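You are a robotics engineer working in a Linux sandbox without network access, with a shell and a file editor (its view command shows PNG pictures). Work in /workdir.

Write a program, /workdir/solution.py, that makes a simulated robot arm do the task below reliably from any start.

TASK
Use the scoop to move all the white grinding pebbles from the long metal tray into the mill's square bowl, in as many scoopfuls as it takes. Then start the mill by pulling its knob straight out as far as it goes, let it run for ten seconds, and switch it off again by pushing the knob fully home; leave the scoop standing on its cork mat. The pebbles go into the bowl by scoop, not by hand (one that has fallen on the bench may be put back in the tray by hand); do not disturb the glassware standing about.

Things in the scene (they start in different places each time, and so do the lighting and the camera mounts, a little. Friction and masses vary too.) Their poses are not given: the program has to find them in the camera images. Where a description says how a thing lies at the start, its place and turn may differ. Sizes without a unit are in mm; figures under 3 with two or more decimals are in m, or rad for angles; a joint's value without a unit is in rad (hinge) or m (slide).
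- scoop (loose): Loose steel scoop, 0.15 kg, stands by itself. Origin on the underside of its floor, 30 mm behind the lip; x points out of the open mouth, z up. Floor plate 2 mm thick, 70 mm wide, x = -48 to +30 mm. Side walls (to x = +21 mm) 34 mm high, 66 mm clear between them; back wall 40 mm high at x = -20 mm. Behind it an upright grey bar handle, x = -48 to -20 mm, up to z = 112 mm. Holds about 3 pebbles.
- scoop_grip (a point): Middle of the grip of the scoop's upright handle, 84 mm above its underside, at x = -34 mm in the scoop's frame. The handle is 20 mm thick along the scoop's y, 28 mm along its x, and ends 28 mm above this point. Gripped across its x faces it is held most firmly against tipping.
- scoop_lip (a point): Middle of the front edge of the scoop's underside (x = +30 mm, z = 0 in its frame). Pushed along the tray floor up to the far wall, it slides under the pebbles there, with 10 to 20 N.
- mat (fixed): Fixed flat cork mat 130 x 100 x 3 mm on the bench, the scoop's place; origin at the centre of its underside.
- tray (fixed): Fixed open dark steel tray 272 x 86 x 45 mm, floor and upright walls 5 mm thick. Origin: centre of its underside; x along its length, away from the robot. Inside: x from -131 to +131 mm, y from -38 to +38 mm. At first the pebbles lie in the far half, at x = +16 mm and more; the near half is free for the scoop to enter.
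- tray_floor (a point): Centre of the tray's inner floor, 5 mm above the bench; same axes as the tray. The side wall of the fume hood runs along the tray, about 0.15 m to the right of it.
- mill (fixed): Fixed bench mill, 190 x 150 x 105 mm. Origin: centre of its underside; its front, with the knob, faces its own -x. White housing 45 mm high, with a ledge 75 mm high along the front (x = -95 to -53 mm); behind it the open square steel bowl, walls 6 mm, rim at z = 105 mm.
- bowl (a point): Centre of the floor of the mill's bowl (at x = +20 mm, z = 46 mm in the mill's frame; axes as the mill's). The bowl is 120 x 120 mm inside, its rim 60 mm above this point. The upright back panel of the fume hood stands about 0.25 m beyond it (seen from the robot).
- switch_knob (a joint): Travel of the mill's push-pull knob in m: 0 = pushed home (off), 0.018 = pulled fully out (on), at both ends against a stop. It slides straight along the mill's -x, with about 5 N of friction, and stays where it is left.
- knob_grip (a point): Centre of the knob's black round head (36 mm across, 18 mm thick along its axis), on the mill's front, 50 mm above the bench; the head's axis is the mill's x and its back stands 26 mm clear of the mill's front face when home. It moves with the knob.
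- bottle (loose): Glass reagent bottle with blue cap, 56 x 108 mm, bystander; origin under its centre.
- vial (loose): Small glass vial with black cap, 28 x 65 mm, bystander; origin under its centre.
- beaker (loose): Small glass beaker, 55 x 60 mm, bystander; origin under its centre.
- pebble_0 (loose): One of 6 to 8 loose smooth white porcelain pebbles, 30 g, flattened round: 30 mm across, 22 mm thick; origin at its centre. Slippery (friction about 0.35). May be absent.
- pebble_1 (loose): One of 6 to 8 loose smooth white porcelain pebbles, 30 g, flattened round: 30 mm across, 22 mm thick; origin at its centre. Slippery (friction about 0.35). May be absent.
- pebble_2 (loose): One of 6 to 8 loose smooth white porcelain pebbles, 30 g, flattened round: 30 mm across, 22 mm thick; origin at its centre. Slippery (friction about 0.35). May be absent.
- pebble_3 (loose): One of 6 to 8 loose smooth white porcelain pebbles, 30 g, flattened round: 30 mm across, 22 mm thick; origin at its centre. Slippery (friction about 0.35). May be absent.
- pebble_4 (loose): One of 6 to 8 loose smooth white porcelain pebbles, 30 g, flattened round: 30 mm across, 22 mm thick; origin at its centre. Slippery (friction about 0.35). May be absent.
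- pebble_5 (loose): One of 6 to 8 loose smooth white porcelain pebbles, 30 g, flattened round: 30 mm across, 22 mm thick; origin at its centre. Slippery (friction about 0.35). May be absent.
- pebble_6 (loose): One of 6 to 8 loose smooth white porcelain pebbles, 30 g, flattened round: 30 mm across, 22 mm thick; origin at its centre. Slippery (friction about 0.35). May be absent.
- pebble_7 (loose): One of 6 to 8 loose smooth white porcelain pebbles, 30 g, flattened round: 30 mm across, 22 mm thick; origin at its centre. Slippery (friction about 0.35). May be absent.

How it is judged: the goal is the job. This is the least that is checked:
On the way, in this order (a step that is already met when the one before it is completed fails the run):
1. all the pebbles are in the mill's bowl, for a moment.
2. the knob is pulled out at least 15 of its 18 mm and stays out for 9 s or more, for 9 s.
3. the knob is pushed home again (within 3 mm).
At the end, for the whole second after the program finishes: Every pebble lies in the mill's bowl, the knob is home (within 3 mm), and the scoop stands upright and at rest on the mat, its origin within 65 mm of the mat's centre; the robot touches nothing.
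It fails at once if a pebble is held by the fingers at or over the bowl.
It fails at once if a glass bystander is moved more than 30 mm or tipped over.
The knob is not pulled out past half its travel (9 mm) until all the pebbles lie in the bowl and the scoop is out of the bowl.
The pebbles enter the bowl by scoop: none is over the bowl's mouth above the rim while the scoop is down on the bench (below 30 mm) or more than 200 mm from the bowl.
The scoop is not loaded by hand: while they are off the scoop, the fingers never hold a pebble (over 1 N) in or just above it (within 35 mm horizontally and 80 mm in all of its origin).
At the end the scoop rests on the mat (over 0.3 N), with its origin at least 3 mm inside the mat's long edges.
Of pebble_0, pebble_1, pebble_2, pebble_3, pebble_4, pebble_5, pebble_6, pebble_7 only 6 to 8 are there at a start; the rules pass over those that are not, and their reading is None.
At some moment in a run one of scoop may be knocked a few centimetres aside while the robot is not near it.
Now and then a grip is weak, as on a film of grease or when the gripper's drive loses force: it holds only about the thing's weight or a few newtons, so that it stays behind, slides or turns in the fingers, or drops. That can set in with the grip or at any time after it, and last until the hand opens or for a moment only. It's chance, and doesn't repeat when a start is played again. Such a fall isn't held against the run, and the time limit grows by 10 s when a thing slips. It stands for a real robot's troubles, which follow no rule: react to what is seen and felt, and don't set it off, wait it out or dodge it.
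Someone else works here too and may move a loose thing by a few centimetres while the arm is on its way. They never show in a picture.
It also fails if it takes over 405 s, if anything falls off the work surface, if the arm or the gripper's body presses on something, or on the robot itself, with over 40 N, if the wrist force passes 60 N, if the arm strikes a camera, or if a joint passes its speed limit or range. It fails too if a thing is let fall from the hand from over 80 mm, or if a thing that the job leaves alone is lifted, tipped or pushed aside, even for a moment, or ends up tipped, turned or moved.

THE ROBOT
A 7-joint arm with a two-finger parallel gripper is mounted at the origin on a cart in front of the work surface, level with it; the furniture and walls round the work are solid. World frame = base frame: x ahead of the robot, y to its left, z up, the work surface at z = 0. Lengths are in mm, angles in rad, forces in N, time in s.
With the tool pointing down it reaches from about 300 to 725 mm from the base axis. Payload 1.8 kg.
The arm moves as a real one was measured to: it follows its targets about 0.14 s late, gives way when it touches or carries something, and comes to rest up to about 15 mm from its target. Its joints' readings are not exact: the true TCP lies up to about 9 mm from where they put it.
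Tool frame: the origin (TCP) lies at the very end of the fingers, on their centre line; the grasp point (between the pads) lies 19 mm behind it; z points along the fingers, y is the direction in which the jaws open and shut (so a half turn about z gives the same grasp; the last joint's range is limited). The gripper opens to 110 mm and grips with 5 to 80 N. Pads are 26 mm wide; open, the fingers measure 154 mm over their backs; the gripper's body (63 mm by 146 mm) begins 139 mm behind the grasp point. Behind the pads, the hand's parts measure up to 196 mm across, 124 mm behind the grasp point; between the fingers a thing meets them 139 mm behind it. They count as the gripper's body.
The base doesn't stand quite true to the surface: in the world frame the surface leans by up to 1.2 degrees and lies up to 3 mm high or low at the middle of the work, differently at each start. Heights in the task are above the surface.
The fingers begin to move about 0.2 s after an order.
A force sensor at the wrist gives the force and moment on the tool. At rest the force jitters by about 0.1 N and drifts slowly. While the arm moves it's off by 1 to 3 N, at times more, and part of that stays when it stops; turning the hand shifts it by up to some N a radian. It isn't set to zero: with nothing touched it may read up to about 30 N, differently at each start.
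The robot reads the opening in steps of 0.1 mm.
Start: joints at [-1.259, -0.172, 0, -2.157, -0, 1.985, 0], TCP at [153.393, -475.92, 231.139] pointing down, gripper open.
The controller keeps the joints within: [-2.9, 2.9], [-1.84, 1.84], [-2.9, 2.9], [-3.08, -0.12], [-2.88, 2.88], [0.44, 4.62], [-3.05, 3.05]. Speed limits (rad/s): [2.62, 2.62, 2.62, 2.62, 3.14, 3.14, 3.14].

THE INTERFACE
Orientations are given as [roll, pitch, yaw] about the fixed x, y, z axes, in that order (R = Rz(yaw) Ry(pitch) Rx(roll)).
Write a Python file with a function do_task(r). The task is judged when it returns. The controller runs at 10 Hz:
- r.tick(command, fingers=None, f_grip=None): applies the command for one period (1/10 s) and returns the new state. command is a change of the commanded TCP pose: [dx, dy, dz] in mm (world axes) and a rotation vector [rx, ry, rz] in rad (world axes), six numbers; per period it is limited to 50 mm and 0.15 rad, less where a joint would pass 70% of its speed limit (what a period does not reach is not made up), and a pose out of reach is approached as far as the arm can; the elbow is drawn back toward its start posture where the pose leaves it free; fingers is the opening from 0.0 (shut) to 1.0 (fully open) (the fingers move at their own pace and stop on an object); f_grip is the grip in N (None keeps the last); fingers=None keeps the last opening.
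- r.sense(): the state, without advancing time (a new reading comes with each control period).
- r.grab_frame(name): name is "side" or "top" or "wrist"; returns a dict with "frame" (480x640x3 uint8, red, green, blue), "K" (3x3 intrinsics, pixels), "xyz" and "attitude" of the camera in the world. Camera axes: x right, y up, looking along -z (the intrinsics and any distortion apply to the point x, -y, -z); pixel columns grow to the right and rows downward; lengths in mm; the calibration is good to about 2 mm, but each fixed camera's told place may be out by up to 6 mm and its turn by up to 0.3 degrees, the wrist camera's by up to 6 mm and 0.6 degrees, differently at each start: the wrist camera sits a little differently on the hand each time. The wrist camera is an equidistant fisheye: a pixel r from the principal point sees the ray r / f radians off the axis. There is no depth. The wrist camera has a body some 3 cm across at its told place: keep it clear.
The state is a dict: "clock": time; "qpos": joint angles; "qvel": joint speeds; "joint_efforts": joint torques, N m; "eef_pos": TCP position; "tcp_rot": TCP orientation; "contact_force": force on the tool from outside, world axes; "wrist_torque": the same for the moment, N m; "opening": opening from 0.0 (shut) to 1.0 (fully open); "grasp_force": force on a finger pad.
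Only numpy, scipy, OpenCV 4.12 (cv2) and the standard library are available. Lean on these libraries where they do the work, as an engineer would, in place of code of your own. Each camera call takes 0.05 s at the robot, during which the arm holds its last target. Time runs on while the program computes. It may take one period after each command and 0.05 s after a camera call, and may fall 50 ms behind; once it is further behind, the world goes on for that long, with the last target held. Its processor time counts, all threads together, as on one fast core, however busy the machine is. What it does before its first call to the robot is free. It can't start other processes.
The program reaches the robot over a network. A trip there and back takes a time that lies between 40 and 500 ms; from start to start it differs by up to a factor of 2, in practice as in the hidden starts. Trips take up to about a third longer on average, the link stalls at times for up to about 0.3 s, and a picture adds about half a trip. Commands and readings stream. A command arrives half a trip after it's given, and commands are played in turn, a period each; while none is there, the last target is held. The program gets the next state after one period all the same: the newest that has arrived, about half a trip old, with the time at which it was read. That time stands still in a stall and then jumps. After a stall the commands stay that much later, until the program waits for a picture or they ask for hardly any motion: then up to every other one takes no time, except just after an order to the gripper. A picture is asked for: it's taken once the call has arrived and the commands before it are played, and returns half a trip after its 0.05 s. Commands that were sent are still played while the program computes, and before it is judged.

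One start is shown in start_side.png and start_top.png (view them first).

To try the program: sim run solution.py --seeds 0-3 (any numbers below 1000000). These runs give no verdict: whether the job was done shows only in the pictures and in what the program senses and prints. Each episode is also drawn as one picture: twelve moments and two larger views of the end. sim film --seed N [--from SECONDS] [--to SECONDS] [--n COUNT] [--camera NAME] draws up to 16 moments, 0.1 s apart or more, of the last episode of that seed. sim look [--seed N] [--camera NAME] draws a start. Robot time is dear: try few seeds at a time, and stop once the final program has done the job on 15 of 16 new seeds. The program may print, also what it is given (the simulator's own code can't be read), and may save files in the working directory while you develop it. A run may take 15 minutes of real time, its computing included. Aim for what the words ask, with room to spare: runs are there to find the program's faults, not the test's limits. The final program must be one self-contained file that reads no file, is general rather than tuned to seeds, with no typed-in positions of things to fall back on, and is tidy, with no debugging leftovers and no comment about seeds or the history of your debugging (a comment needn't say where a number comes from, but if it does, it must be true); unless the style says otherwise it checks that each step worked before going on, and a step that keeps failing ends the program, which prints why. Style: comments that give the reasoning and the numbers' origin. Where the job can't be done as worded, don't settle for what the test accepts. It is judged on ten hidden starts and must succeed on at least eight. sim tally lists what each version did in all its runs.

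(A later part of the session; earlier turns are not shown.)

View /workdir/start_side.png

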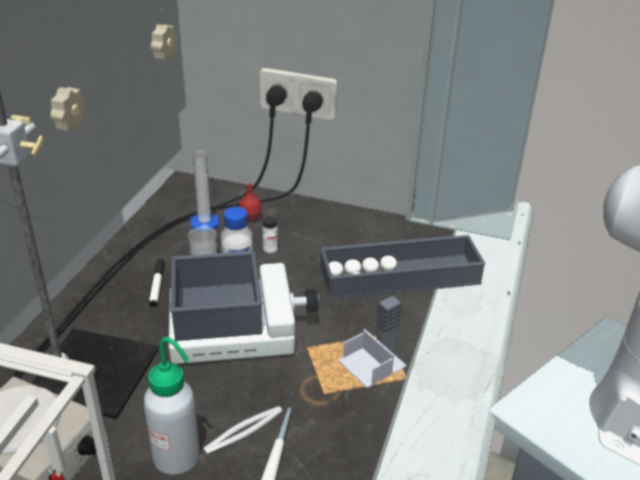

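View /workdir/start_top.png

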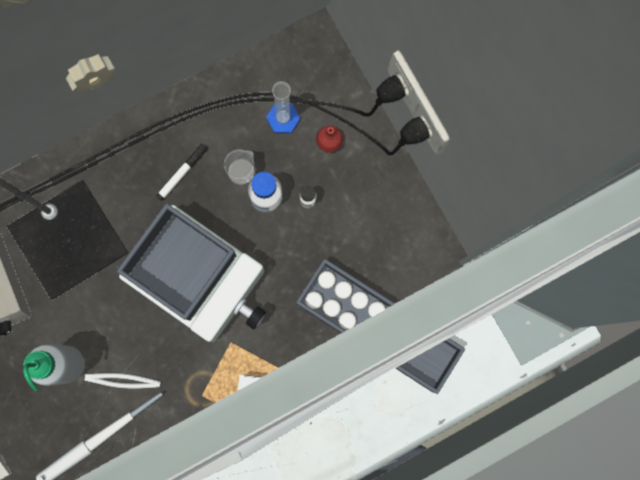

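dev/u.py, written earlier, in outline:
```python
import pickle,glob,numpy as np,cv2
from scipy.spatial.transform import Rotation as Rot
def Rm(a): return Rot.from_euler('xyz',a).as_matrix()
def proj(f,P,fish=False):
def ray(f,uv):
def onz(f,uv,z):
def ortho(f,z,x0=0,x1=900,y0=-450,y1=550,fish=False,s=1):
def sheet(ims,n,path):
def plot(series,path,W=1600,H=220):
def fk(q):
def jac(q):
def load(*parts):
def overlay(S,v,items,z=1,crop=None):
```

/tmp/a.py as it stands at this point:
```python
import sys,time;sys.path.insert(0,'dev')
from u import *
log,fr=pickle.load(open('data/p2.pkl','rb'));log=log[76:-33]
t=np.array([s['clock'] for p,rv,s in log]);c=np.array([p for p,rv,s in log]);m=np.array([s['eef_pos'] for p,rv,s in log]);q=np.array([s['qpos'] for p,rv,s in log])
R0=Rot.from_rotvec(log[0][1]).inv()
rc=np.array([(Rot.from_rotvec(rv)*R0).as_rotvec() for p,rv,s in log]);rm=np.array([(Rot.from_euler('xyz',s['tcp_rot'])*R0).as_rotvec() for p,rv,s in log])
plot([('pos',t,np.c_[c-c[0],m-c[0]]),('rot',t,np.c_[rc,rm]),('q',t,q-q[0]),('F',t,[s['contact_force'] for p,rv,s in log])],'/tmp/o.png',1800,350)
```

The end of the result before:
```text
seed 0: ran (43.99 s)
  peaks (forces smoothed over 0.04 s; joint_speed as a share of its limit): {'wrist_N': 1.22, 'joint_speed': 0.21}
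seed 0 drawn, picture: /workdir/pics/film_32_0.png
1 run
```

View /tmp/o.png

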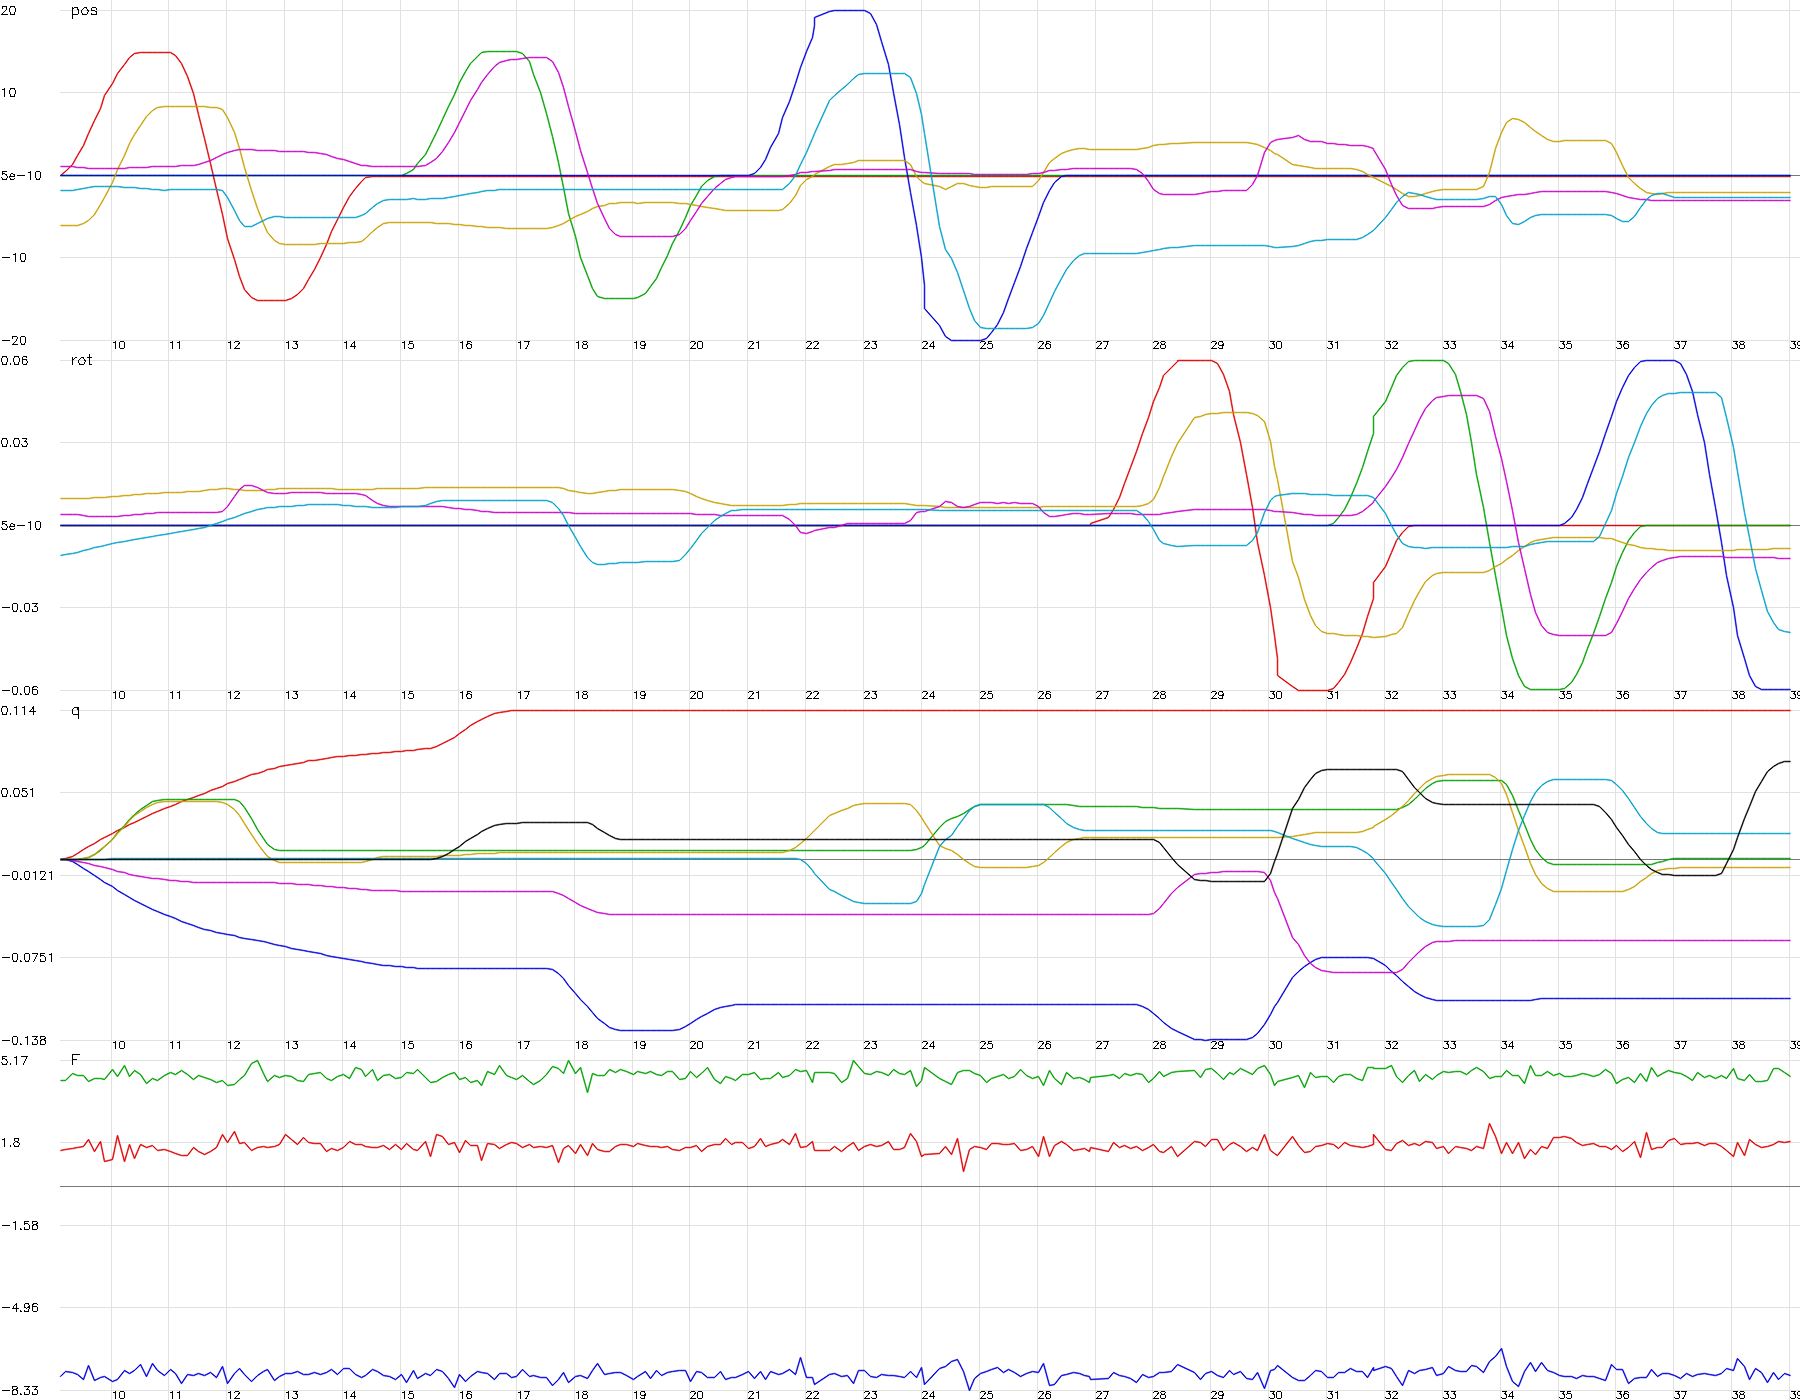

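```bash
cd /workdir; which gcc g++ cc; python3 -c "import numba" ; cat > dev/ident.py <<'E'
import sys,time;sys.path.insert(0,'dev')
from u import *
from scipy.optimize import least_squares
Q0=np.array([-1.259,-.1725,0,-2.1573,0,1.9851,0])
def tcp(q):
    T=fk(q)[-1].copy();T[:3,3]+=348.3*T[:3,2];return T
def err(p,R,q):
    T=tcp(q);return np.r_[(p-T[:3,3])/1000,Rot.from_matrix(R@T[:3,:3].T).as_rotvec()]
def Jm(q,L=348.3):
    o=fk(q);p=o[-1][:3,3]+L*o[-1][:3,2]
    return np.array([np.r_[np.cross(T[:3,2],p-T[:3,3])/1000,T[:3,2]] for T in o]).T
def ik(log,g):
    q=log[0][2]['qpos'].copy();out=[]
    for p,rv,s in log:
        R=Rot.from_rotvec(rv).as_matrix();J=Jm(q);q=q+g*(np.eye(7)-np.linalg.pinv(J)@J)@(Q0-q)
        for _ in range(2): q=q+np.linalg.pinv(Jm(q))@err(p,R,q)
        out.append(q)
    return np.array(out)
if __name__=='__main__':
    log,fr=pickle.load(open('data/p2.pkl','rb'))
    q=np.array([s['qpos'] for p,rv,s in log]);t=np.array([s['clock'] for p,rv,s in log]);tau=np.array([s['joint_efforts'] for p,rv,s in log])
    qd=ik(log,.05)
    i=np.arange(len(q))
    plot([('q%d'%(k+1),i[76:-33]/10,np.c_[qd[76:-33,k],q[78:-31,k]]) for k in range(7)],'/tmp/o.png',1800,220)
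E
python3 dev/ident.py
```

View /tmp/o.png

```text
which: no gcc in (/usr/local/sbin:/usr/local/bin:/usr/sbin:/usr/bin:/sbin:/bin)
which: no g++ in (/usr/local/sbin:/usr/local/bin:/usr/sbin:/usr/bin:/sbin:/bin)
which: no cc in (/usr/local/sbin:/usr/local/bin:/usr/sbin:/usr/bin:/sbin:/bin)
Traceback (most recent call last):
  File "<string>", line 1, in <module>
    import numba
ModuleNotFoundError: No module named 'numba'
```

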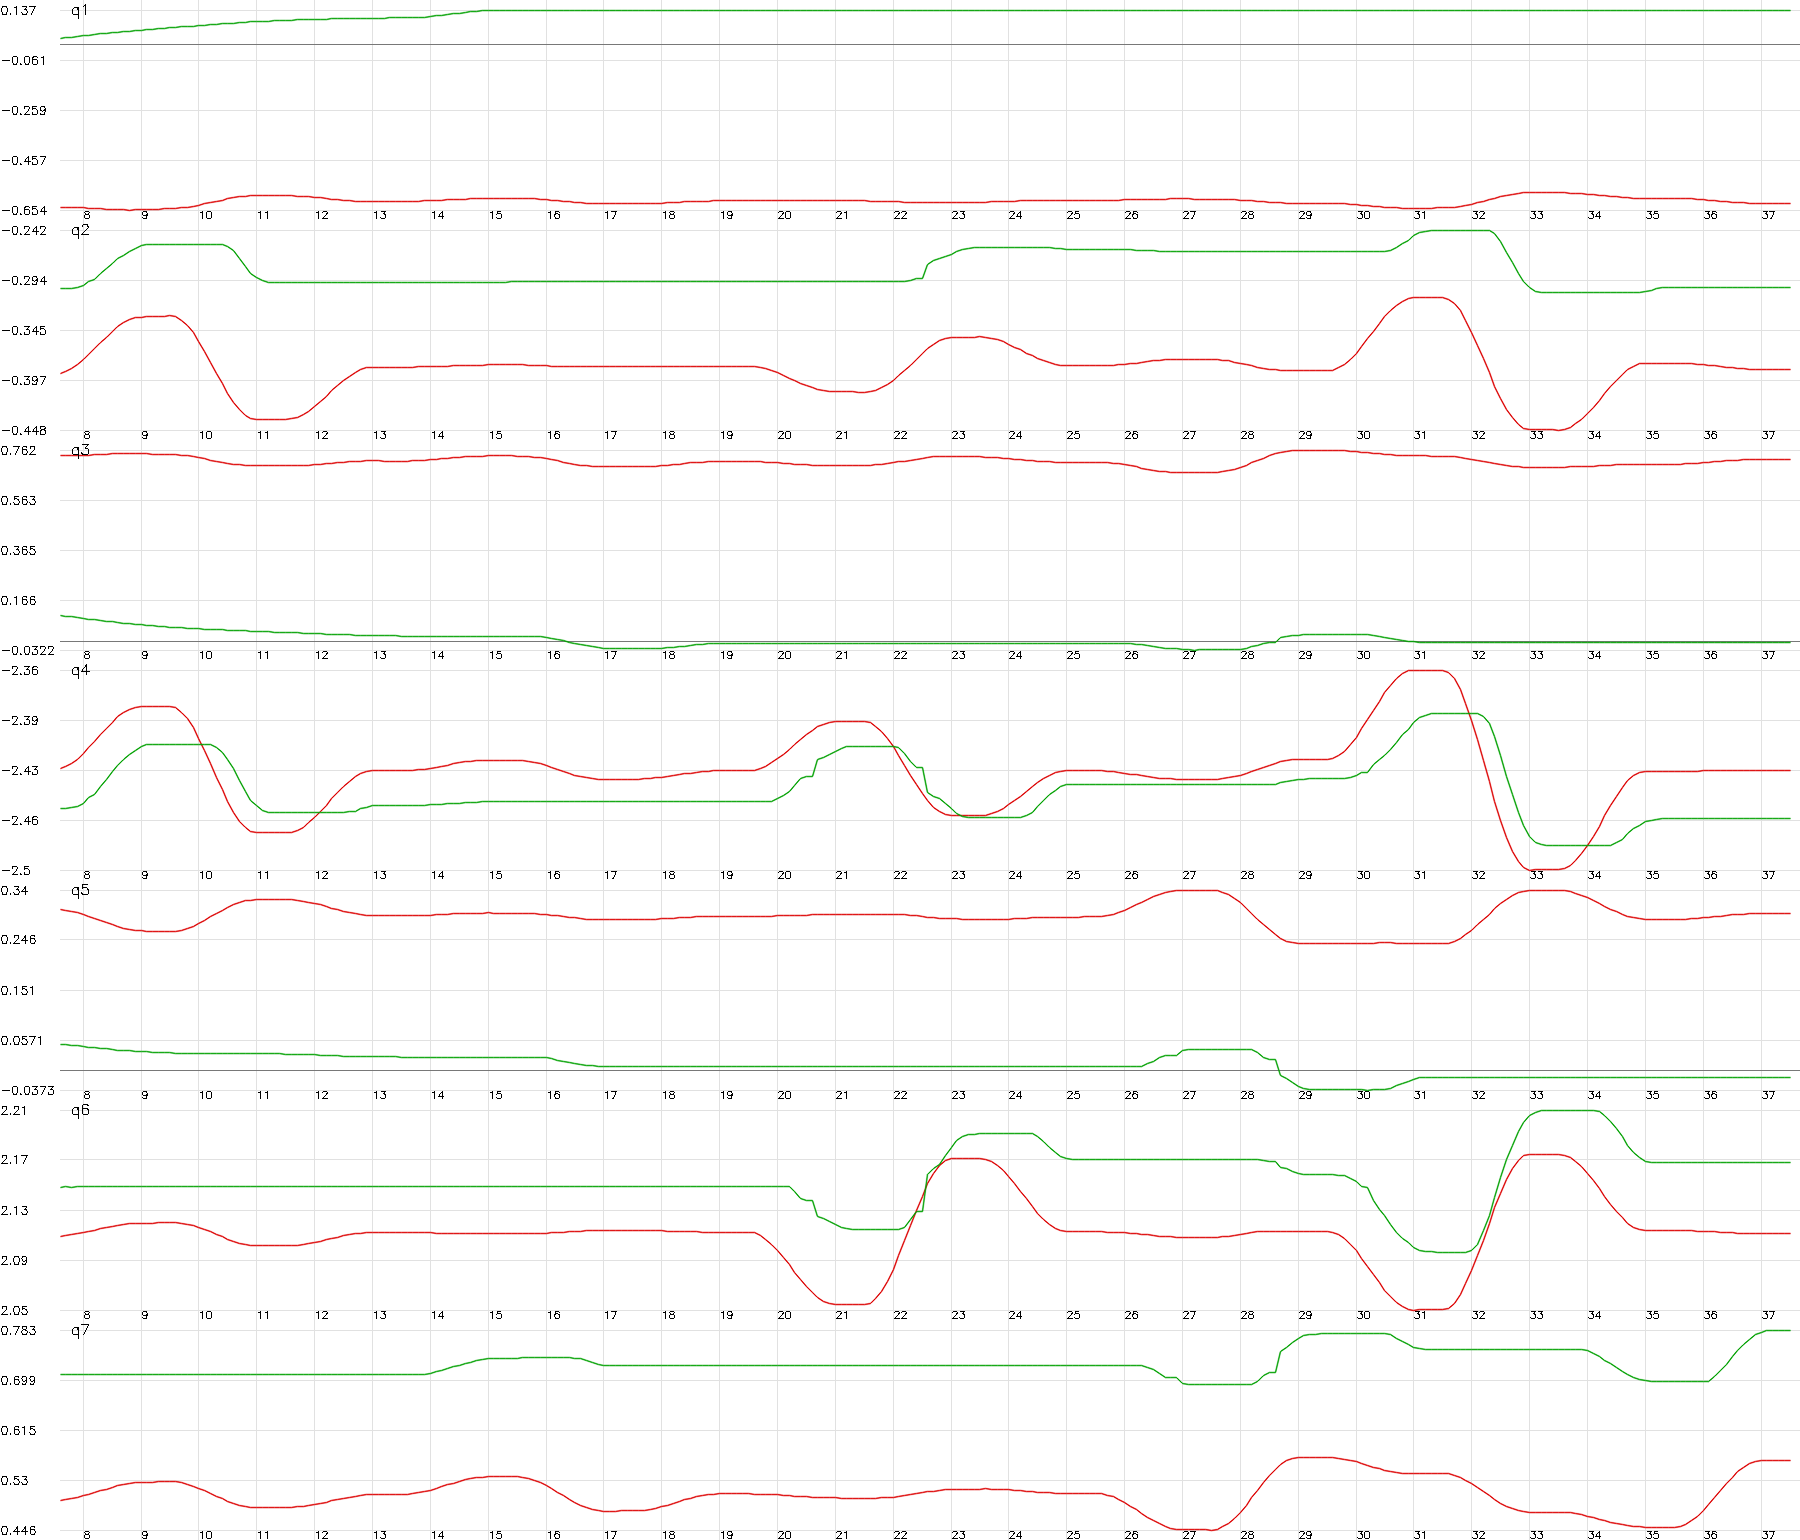

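```bash
cd /workdir; cat > dev/ident2.py <<'E'
import sys,time;sys.path.insert(0,'dev')
from ident import *
def ik(log,g):
    q=log[0][2]['qpos'].copy();out=[]
    for p,rv,s in log:
        R=Rot.from_rotvec(rv).as_matrix();J=Jm(q);z=np.zeros(7);z[2]=-q[2];q=q+g*(np.eye(7)-np.linalg.pinv(J)@J)@z
        for _ in range(2): q=q+np.linalg.pinv(Jm(q))@err(p,R,q)
        out.append(q)
    return np.array(out)
log,fr=pickle.load(open('data/p2.pkl','rb'))
q=np.array([s['qpos'] for p,rv,s in log]);t=np.array([s['clock'] for p,rv,s in log]);n=len(t);i=np.arange(n)
o=t-.1*i;seg=np.r_[0,np.where(np.diff(t)>.38)[0]+1,n];print(seg)
ts=np.zeros(n)
for a,b in ((0,53),(53,76),(76,n)): ts[a:b]=np.percentile(o[a:b],75)+.1*i[a:b]
GS=[.05,.1,.2,.4];QD=np.array([ik(log,g) for g in GS])
h=.05;T=np.arange(t[0],t[-1],h);qm=np.stack([np.interp(T,t,q[:,k]) for k in range(7)],1)
JT=np.array([Jm(x) for x in qm]);JF=np.array([Jm(x,107) for x in qm])
def sim(P):
    B=len(P);E=np.exp(P);f,kq,kx,kr,tau,dl,g,L=E[:,:7],E[:,7:14],E[:,14],E[:,15],E[:,16:23],E[:,23],P[:,24],P[:,25]
    w=np.stack([np.interp(g,np.log(GS),e) for e in np.eye(4)],1);qd=np.einsum('bg,gnk->bnk',w,QD)
    qd=np.stack([np.stack([np.interp(T-dl[b],ts,qd[b,:,k]) for k in range(7)],1) for b in range(B)])
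    x=np.tile(q[0],(B,1));v=0*x;out=[]
    Kx=np.stack([kx]*3+[kr]*3,1)
    for s in range(len(T)):
        J=JF[s]+L[:,None,None]*(JT[s]-JF[s]);Kc=np.einsum('bik,bi,bil->bkl',J,Kx,J);K=Kc+kq[:,None]*np.eye(7)
        A=Kc*(.05+h)+(kq*(tau+h))[:,None]*np.eye(7);b=np.einsum('bkl,bl->bk',K,qd[:,s]-x)
        for it in range(8):
            for k in range(7):
                r=b[:,k]-(A[:,k]*v).sum(1)+A[:,k,k]*v[:,k];v[:,k]=np.sign(r)*np.maximum(abs(r)-f[:,k],0)/A[:,k,k]
        x=x+h*v;out.append(x)
    return np.stack(out,1)
sp_=np.linalg.norm(np.einsum('sik,sk->si',JT,np.gradient(qm,h,axis=0))[:,:3],axis=1)*1000
from scipy.ndimage import maximum_filter1d
W=1/(1+maximum_filter1d(sp_,9)/20)
P0=np.r_[np.log([1,1.2,.8,1,.6,.4,.3]),np.log([40,30,50,25,35,25,10]),np.log([750,15]),np.log([.15]*7),np.log(.15),np.log(.15),0.]
def res(P):
    d=sim(P)-qm;e=np.einsum('sik,bsk->bsi',JT,d)*[1000,1000,1000,150,150,150]
    return np.c_[(np.concatenate([e,d*40],2)*W[:,None]).reshape(len(P),-1),(P-P0)*2]
def jacf(p):
    r=res(np.vstack([p,p+.02*np.eye(len(p))]));return ((r[1:]-r[0])/.02).T
r=least_squares(lambda p:res(p[None])[0],P0,jacf,loss='soft_l1',max_nfev=30);p=r.x
np.set_printoptions(suppress=True,precision=3);E=np.exp(p);print('f',E[:7],'kq',E[7:14],'kx',E[14:16],'tau',E[16:23],'dl,g',E[23:25],'L',p[25],r.cost)
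x=sim(p[None])[0];e=np.einsum('sik,sk->si',JT,x-qm);m=(T>9)&(T<39)
plot([('pos err',T[m],e[m,:3]*1000),('rot',T[m],e[m,3:])]+[('q%d'%(k+1),T[m],np.c_[x[m,k],qm[m,k]]) for k in range(7)],'/tmp/o.png',1800,190)
E
time OMP_NUM_THREADS=1 python3 dev/ident2.py
```

View /tmp/o.png

```text
[  0  53 409]
f [0.956 4.707 0.295 1.218 0.715 0.229 0.281] kq [ 33.958 273.839  21.642  22.765  27.008  13.153   6.652] kx [298.207  13.459] tau [0.11  0.177 0.12  0.102 0.07  0.065 0.161] dl,g [0.239 0.117] L 0.043310756284029736 1018.7445661488114

real	0m19.800s
user	0m19.720s
sys	0m0.063s
```

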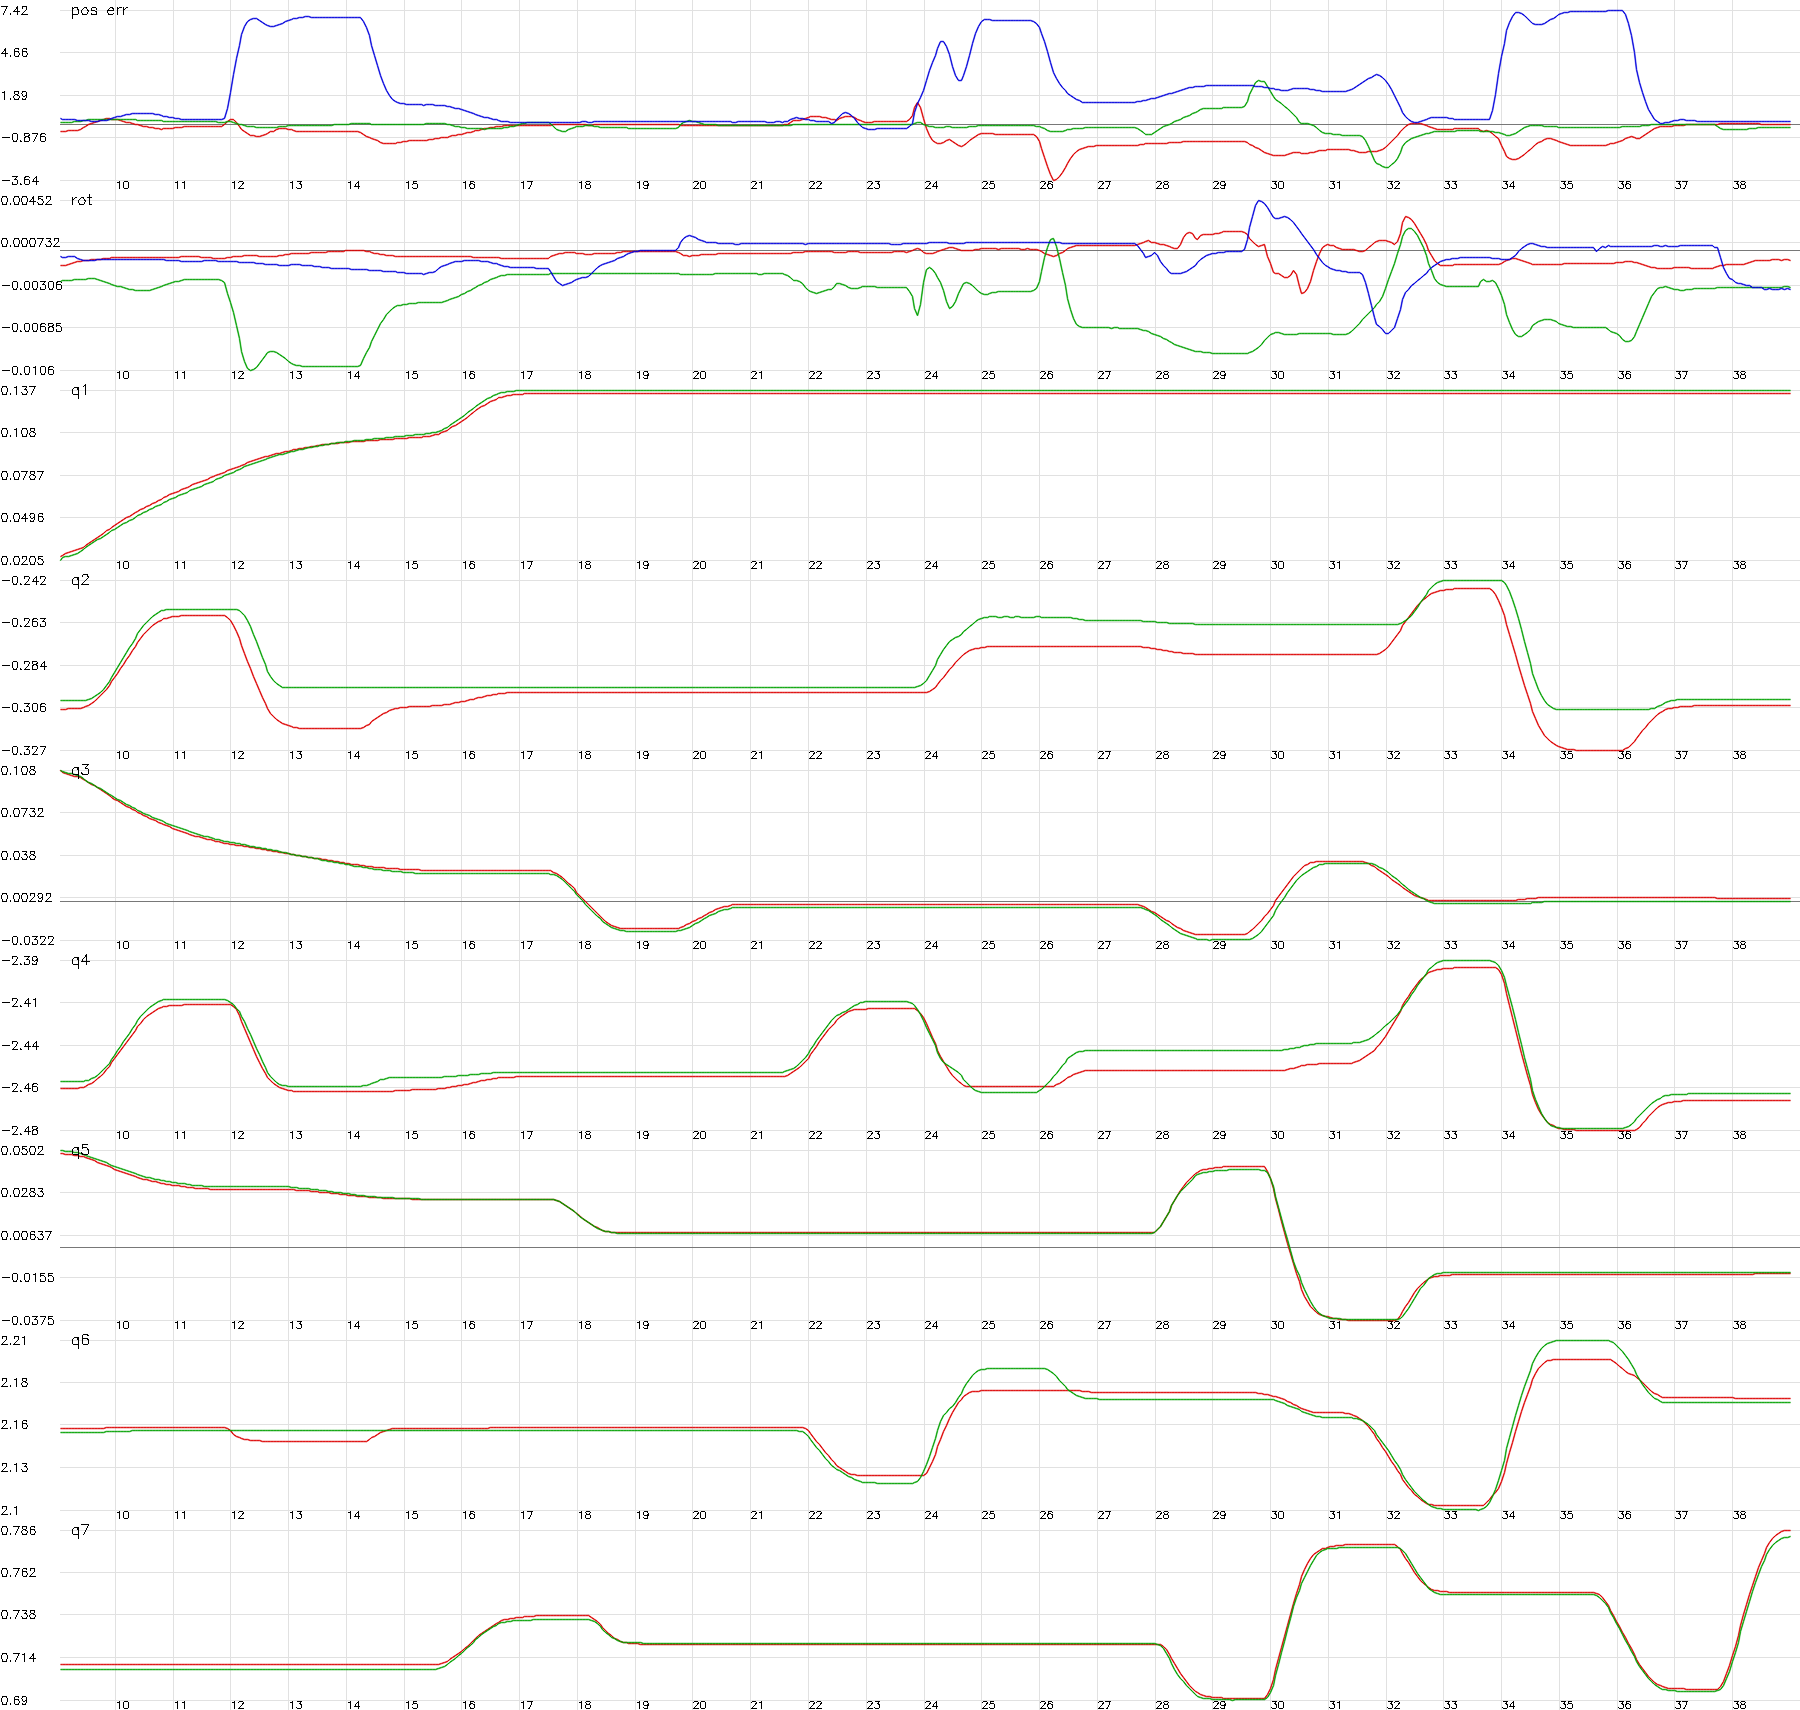

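```bash
cd /workdir; sed -i 's/np.log(.15),np.log(.15),0.\]/np.log(.2),np.log(.12),0.,np.zeros(7)]/; s/qd\[:,s\]-x)$/qd[:,s]-x)+P[:,26:33]/; s/np.log(\[750,15\])/np.log([400,15])/; s/(P-P0)\*2\]/(P-P0)*np.r_[[2]*7,[10]*9,[2]*17]]/; s/,r.cost)/,r.cost,p[26:])/' dev/ident2.py; time OMP_NUM_THREADS=1 python3 dev/ident2.py
```

View /tmp/o.png

```text
[  0  53 409]
f [1.221 1.551 0.457 0.972 0.898 0.376 0.376] kq [38.903 34.822 32.349 25.743 35.526 25.666  9.155] kx [425.114  15.547] tau [0.097 0.152 0.114 0.167 0.045 0.047 0.092] dl,g [0.25  0.116] L 0.01735852225986291 109.29801283495857 [ 0.09   1.295 -0.118 -0.528  0.024 -0.007 -0.035]

real	0m15.380s
user	0m15.257s
sys	0m0.111s
```

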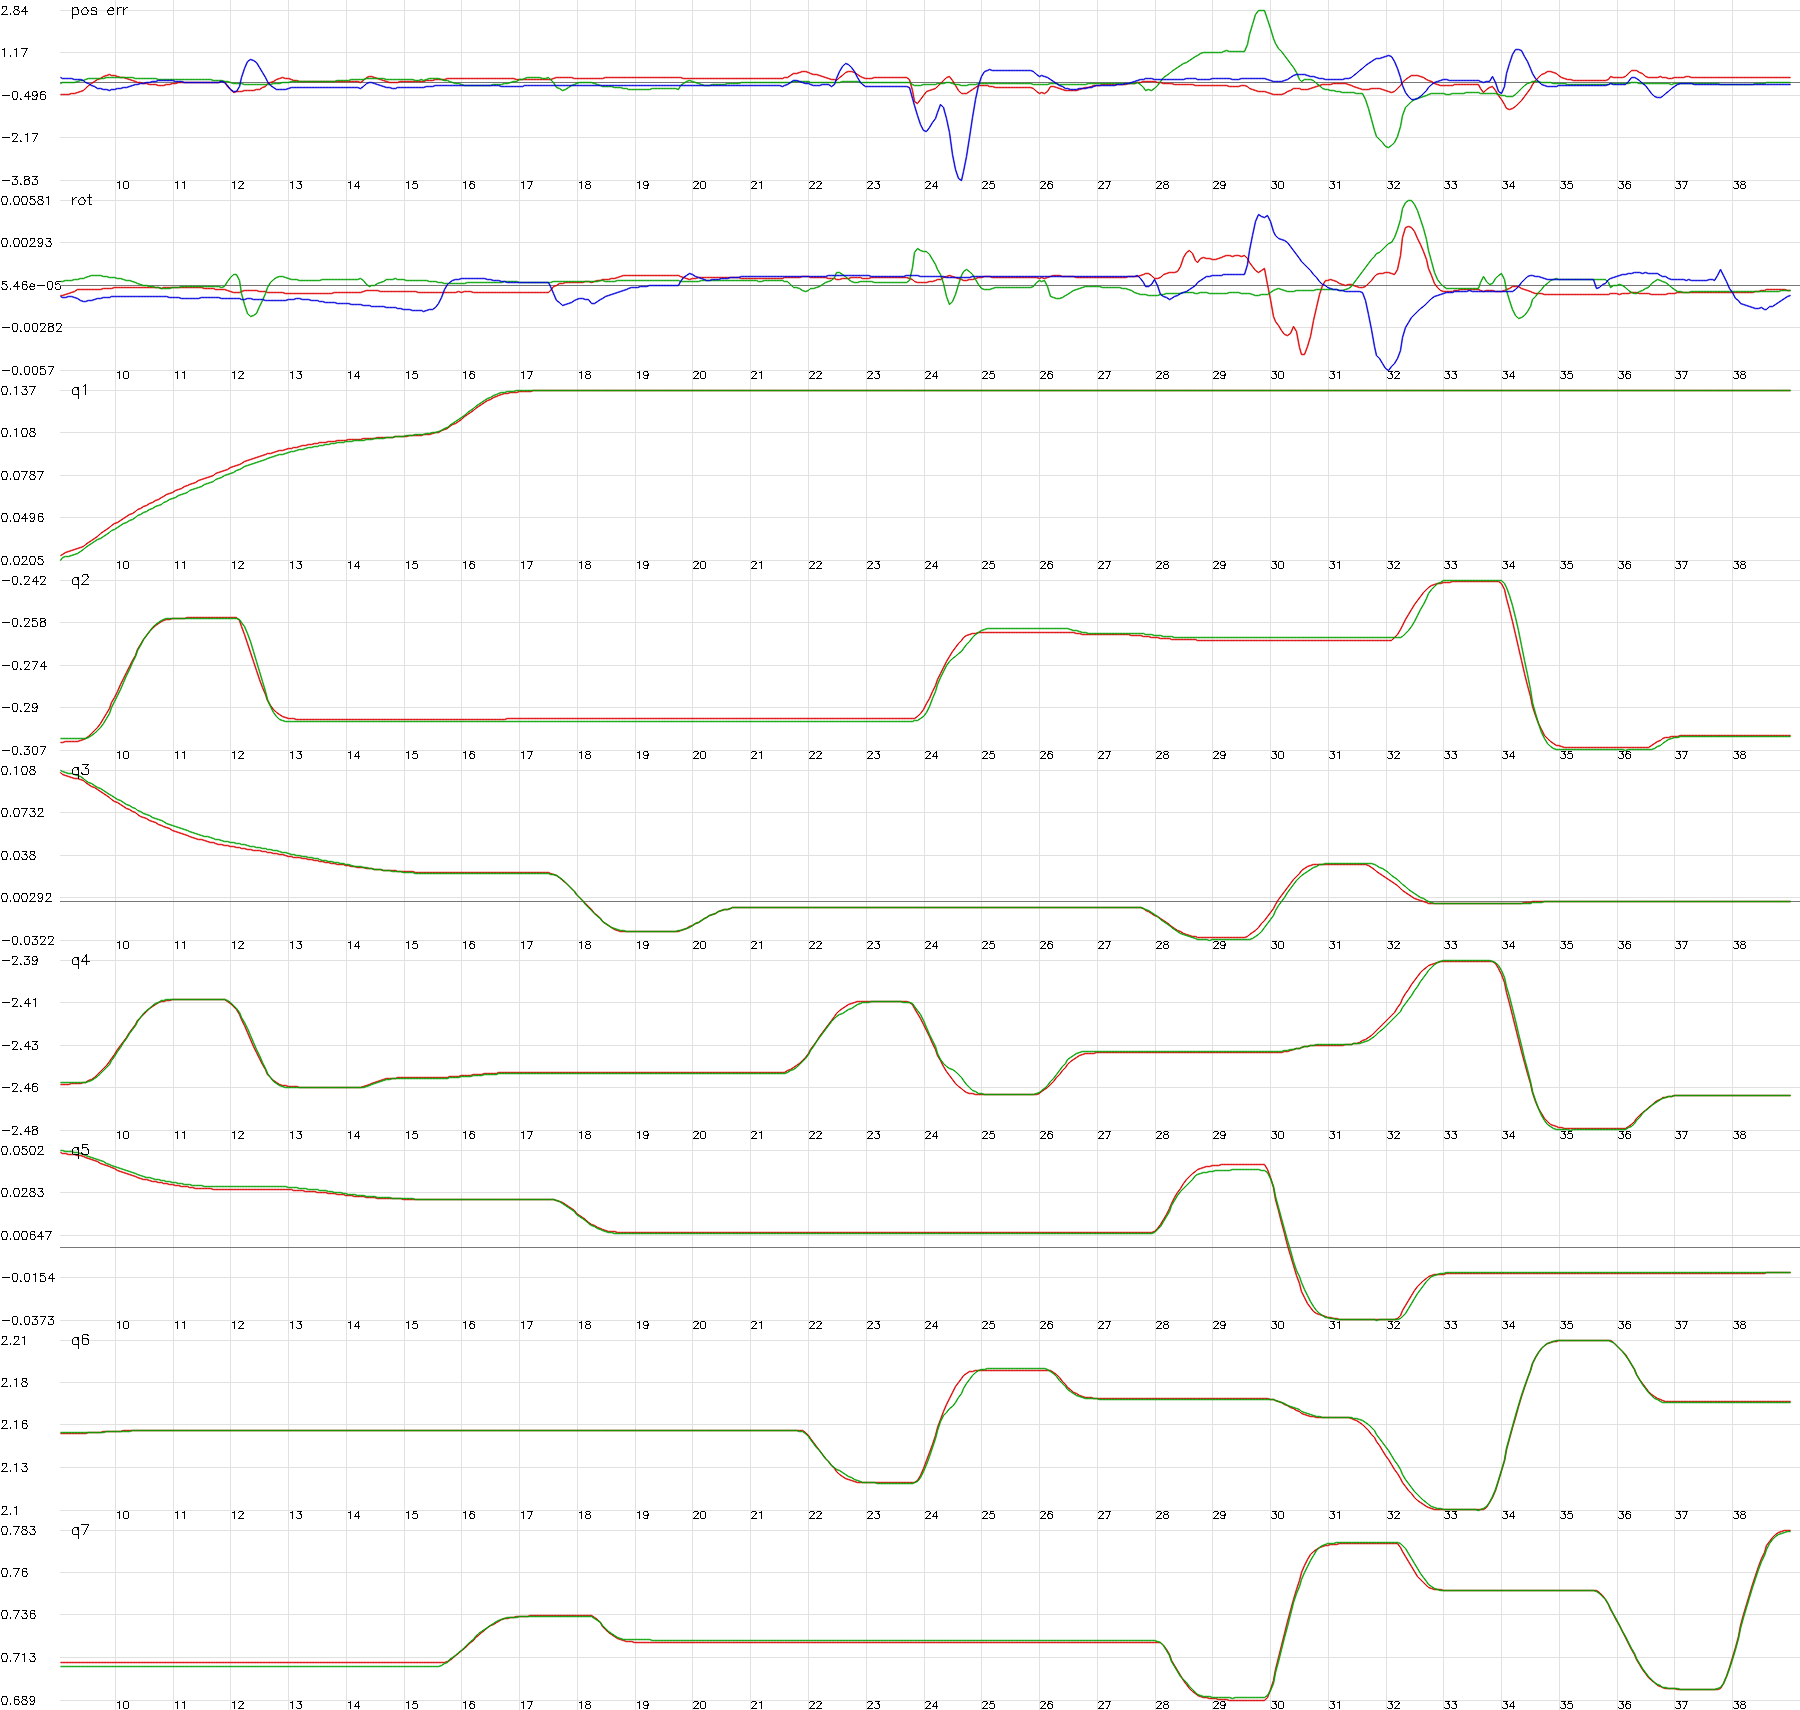

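```bash
cd /workdir; cat > src/c_arm.py <<'E'
# ---------------------------------------------------------------- the arm

# Link table (a, d, alpha) of a Franka arm; it reproduces the reported TCP from the joint readings.
LINKS = [(0, 333, 0), (0, 0, -1), (0, 316, 1), (82.5, 0, 1), (-82.5, 384, -1), (0, 0, 1), (88, 0, 1)]
FLANGE, TOOL = 107.0, 348.3                 # along the last axis
# Logged free motion fits, to about 0.5 mm, springs at the joints and at the flange working against
# dry joint friction and a small error in the weight the controller allows for (N, m, rad).
JOINT_SPRING = np.diag([39, 35, 32, 26, 35, 26, 9.2])
FLANGE_SPRING = np.diag([425] * 3 + [15.5] * 3)
JOINT_FRICTION = np.array([1.2, 1.55, 0.46, 0.97, 0.9, 0.38, 0.38])
JOINT_SAG = np.array([0, 1.3, 0, -0.53, 0, 0, 0])
ELBOW_PULL = 0.116                          # share of joint 3's angle drawn back in a period
TO_SI = np.array([0.001] * 3 + [1] * 3)
LAG = 5                                     # periods from a command to the reading that shows it
JAW_SPAN = 110.0

# Outline of the open fingers in the tool frame, measured on 30 wrist pictures.
FINGERS = Model(mirrored([((12.7, 55, -3.4), (-12.7, 55, -3.4)), ((-12.7, 55, -3.4), (-12.7, 55, -100)),
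                          ((12.7, 58.5, -3.4), (12.7, 84.6, -60))]), [], [], 6)


def jacobians(q):
    """Jacobians (m, rad) of the TCP and of the flange."""
    T, axes = np.eye(4), []
    for (a, d, quarter), angle in zip(LINKS, q):
        ca, sa, c, s = 1 - abs(quarter), quarter, np.cos(angle), np.sin(angle)
        T = T @ [[c, -s, 0, a], [s * ca, c * ca, -sa, -sa * d], [s * sa, c * sa, ca, ca * d], [0, 0, 0, 1]]
        axes.append(T[:3, 2:])
    z, origin = np.array(axes).transpose(2, 0, 1)
    return [np.c_[np.cross(z, origin[-1] + length * z[-1] - origin) / 1000, z].T for length in (TOOL, FLANGE)]


class Arm:
    """Moves the TCP along wanted poses.

    Friction leaves this soft arm some 6 mm short, twice the scoop's play in the tray. So each
    command leads the wanted pose by what the springs need to overcome friction and load.
    """

    def __init__(self, r):
        self.r = r
        self.state = r.sense()
        self.wanted = self.tcp
        self.commanded = self.tcp
        self.trim = np.zeros(6)             # what the model misses, learnt while settling
        self.sliding = np.zeros(7)          # the way each joint last moved, -1 to 1
        self.load = np.zeros(6)             # wrench the tool is to exert at the TCP (N, N m)
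        self.forces = [self.state['contact_force']]
        self.zero = self.forces[0]
        self.calibrate_camera()

    @property
    def tcp(self):
        return pose(self.state['eef_pos'], *self.state['tcp_rot'][::-1])

    @property
    def force(self):
        """Force from outside since the last `tare`."""
        return np.mean(self.forces[-2:], 0) - self.zero

    @property
    def gap(self):
        return self.state['opening'] * JAW_SPAN

    def tare(self):
        self.zero = np.mean(self.forces[-4:], 0)

    def step(self, wanted, correction=np.zeros(6), **gripper):
        q = self.state['qpos']
        J, J_flange = jacobians(q)
        J_inverse = np.linalg.pinv(J)
        elbow = -ELBOW_PULL * q[2] * (np.eye(7) - J_inverse @ J)[:, 2]
        elbow = np.sign(elbow) * np.maximum(abs(elbow) - 0.001, 0)      # friction stops its last creep
        travel = J_inverse @ ((difference(wanted, self.wanted) + correction) * TO_SI) + elbow
        self.sliding = np.clip(self.sliding + travel / 0.001, -1, 1)
        self.trim = self.trim + correction
        torque = JOINT_FRICTION * self.sliding - JOINT_SAG + J.T @ self.load
        lead = J @ np.linalg.solve(JOINT_SPRING + J_flange.T @ FLANGE_SPRING @ J_flange, torque) / TO_SI
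        change = difference(shifted(wanted, lead + self.trim), self.commanded)
        # Stay under the controller's limits, because what it cuts off is not made up.
        change /= max(1, norm(change[:3]) / 45, norm(change[3:]) / 0.13,
                      abs(J_inverse @ (change * TO_SI)).max() / 0.15)
        self.state = self.r.tick(change, **gripper)
        self.commanded, self.wanted = shifted(self.commanded, change), wanted
        self.forces = self.forces[-5:] + [self.state['contact_force']]

    def wait(self, periods):
        for _ in range(periods):
            self.step(self.wanted)

    def rest(self):
        """Wait until the readings show the arm standing still."""
        self.wait(LAG - 1)
        for _ in range(10):
            before, clock = self.tcp, self.state['clock']
            self.wait(1)
            if self.state['clock'] > clock + 0.04 and norm(difference(self.tcp, before)[:3]) < 0.3:
                return

    def move(self, goal, speed=200, turn=0.8, about=np.eye(4), stop=None):
        """Smooth straight move of the tool-fixed frame `about` to `goal`; False if `stop()` ended it."""
        start = self.wanted @ about
        d = difference(goal, start)
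        n = max(3, int(np.ceil(10 * max(norm(d[:3]) / speed, norm(d[3:]) / turn))) + 2)
        for i in range(1, n + 1):
            self.step(shifted(start, d * (0.5 - 0.5 * np.cos(np.pi * i / n))) @ inv(about))
            if stop and stop():
                return False
        return True

    def settle(self, tolerance=1.0, tries=4):
        """In free space, trim away what is left between the wanted and the measured pose."""
        self.rest()
        for _ in range(tries):
            miss = difference(self.wanted, self.tcp)
            if norm(miss[:3]) > 30:
                raise Failure('the arm does not reach the pose asked of it')
            if norm(miss[:3]) < tolerance and norm(miss[3:]) < tolerance / 100:
                return
            self.step(self.wanted, 0.8 * miss)
            self.rest()

    def jaws(self, gap, force=None):
        self.step(self.wanted, fingers=gap / JAW_SPAN, f_grip=force)

    def await_jaws(self):
        self.wait(LAG)
        for _ in range(25):
            before, clock = self.gap, self.state['clock']
            self.wait(2)
            if self.state['clock'] > clock + 0.1 and abs(self.gap - before) < 0.3:
                return

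    def calibrate_camera(self):
        """Find how the wrist camera really sits on the hand from where it sees the fingers."""
        view = View(self.r.grab_frame('wrist'), fisheye=True)
        self.told_mount = view.T = inv(self.tcp) @ view.T
        fingers, quality = fit([view], FINGERS, np.eye(4), [3] * 3 + [0.006] * 3)
        if quality < 0.6:
            raise Failure('the wrist camera does not show the fingers')
        self.mount = inv(fingers) @ self.told_mount

    def look(self):
        """A wrist picture, with the hand masked; `view.tcp` is the TCP when it was taken."""
        view = View(self.r.grab_frame('wrist'), fisheye=True)
        self.state = self.r.sense()
        view.tcp = view.T @ inv(self.told_mount)
        view.T = view.tcp @ self.mount
        # Boxes and wedges a little larger than the parts of the hand that the camera sees.
        inner = self.gap / 2 - 1.5
        finger = [(x, inner + y, z) for x in (-15, 15)
                  for y, z in ((0, -1), (7, -1), (23, -35), (39, -70), (46, -150), (0, -150), (0, -70))]
        body = corners((-32, 33, -75, 75, -200, -169))
        for part in (finger, np.multiply(finger, (1, -1, 1)), *(body * (1, k, 1) for k in (0.3, 1))):
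            hull = cv2.convexHull(view.project(apply(view.tcp, part)).round().astype(np.int32))
            cv2.fillConvexPoly(view.clear, hull, 0)
        return view


E
cat > dev/armsim.py <<'E'
import sys;sys.path.insert(0,'dev')
from ident import *
S=load()
class Fake:
    def __init__(s,seed):
        g=np.random.default_rng(seed);s.q=Q0.copy();s.qd=Q0.copy();s.v=np.zeros(7);s.T=tcp(s.q);s.f=S.JOINT_FRICTION*g.uniform(.8,1.2,7);s.b=S.JOINT_SAG*g.uniform(.5,1.5);s.t=0;s.hist=[s.st()]*3
    def st(s):
        T=tcp(s.q);return dict(clock=s.t,qpos=s.q.copy(),eef_pos=T[:3,3],tcp_rot=Rot.from_matrix(T[:3,:3]).as_euler('xyz'),contact_force=np.zeros(3),opening=1)
    def sense(s): return s.hist[-3]
    def tick(s,c,**k):
        s.T=S.shifted(s.T,c);J=Jm(s.qd);s.qd=s.qd-.116*s.qd[2]*(np.eye(7)-np.linalg.pinv(J)@J)[:,2]
        for _ in range(2): s.qd=s.qd+np.linalg.pinv(Jm(s.qd))@err(s.T[:3,3],s.T[:3,:3],s.qd)
        h=.05;J=Jm(s.q,107);Kc=J.T@S.FLANGE_SPRING@J;A=Kc*(.05+h)+S.JOINT_SPRING*(np.array([.097,.152,.114,.167,.045,.047,.092])+h)
        for _ in range(2):
            b=(Kc+S.JOINT_SPRING)@(s.qd-s.q)+s.b;v=s.v
            for it in range(10):
                for k in range(7):
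                    r=b[k]-A[k]@v+A[k,k]*v[k];v[k]=np.sign(r)*max(abs(r)-s.f[k],0)/A[k,k]
            s.q=s.q+h*v
        s.t+=.1;s.hist.append(s.st());return s.sense()
S.Arm.calibrate_camera=lambda s:None
np.set_printoptions(precision=1,suppress=True)
for seed in range(6):
    r=Fake(seed);a=S.Arm(r);P=lambda x,y,z,yaw:S.pose((x,y,z),yaw,0,np.pi)
    a.move(P(330,-100,200,-.6));a.move(P(500,300,200,.8));o=''
    for tgt in [(450,-30,150),(452,-33,130),(451,-31.5,130)]:
        a.move(P(*tgt,-.6));a.rest();o+=str(S.difference(a.tcp,a.wanted)[:3]);t=r.t;a.settle();o+=' -> %s %.1fs | '%(S.difference(a.tcp,a.wanted)[:3],r.t-t)
    a.move(P(451,-31.5,115,-.6),30);a.rest();print(o,S.difference(a.tcp,a.wanted)[:3])
E
python3 dev/armsim.py
```

```text
[-0.7  0.9 -0.8] -> [-0.5 -0.4 -0.3] 1.1s | [ 0.2 -0.9 -0.8] -> [0.2 0.6 0.5] 1.1s | [0.1 0.7 0.6] -> [0.  0.7 0.6] 0.5s |  [ 0.   0.6 -0.2]
[ 1.  -0.2  0.2] -> [ 0.  -0.3 -0. ] 1.7s | [-0.9 -0.7  1.2] -> [-0.4 -0.3 -0. ] 1.7s | [ 0.7 -0.8 -0. ] -> [ 0.5 -0.1 -0.2] 1.7s |  [-0.2 -0.1  0.5]
[-1.1  0.3  1.8] -> [-0.9 -0.2  0.1] 2.9s | [-1.  -1.  -0.5] -> [0.2 0.1 0.1] 1.1s | [-0.3  0.8  0.6] -> [ 0.2  0.1 -0.5] 1.1s |  [ 0.2  0.1 -0.5]
[-0.4 -0.8  1.8] -> [-0.2 -0.8  0.7] 2.9s | [ 0.3 -2.1  0.3] -> [ 0.1 -0.7 -0.1] 1.7s | [-0.3  0.8  1. ] -> [ 0.   0.6 -0.8] 1.1s |  [ 0.4  0.4 -0.7]
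[-0.4  1.   1. ] -> [ 1.4 -0.4  1.5] 2.9s | [-0.  -0.6  1.3] -> [-0.3  0.7  0.1] 1.1s | [0.2 1.  0.3] -> [-0.1  0.4  0.1] 1.1s |  [-0.1  0.2  0. ]
[-0.1 -0.1  1.3] -> [-0.2  0.6 -0. ] 2.3s | [-0.2  1.7 -0.1] -> [-0.1  0.7 -0.7] 2.9s | [ 0.1  1.9 -0.8] -> [0.1 1.3 0. ] 2.9s |  [-0.3  1.6  0.8]
```

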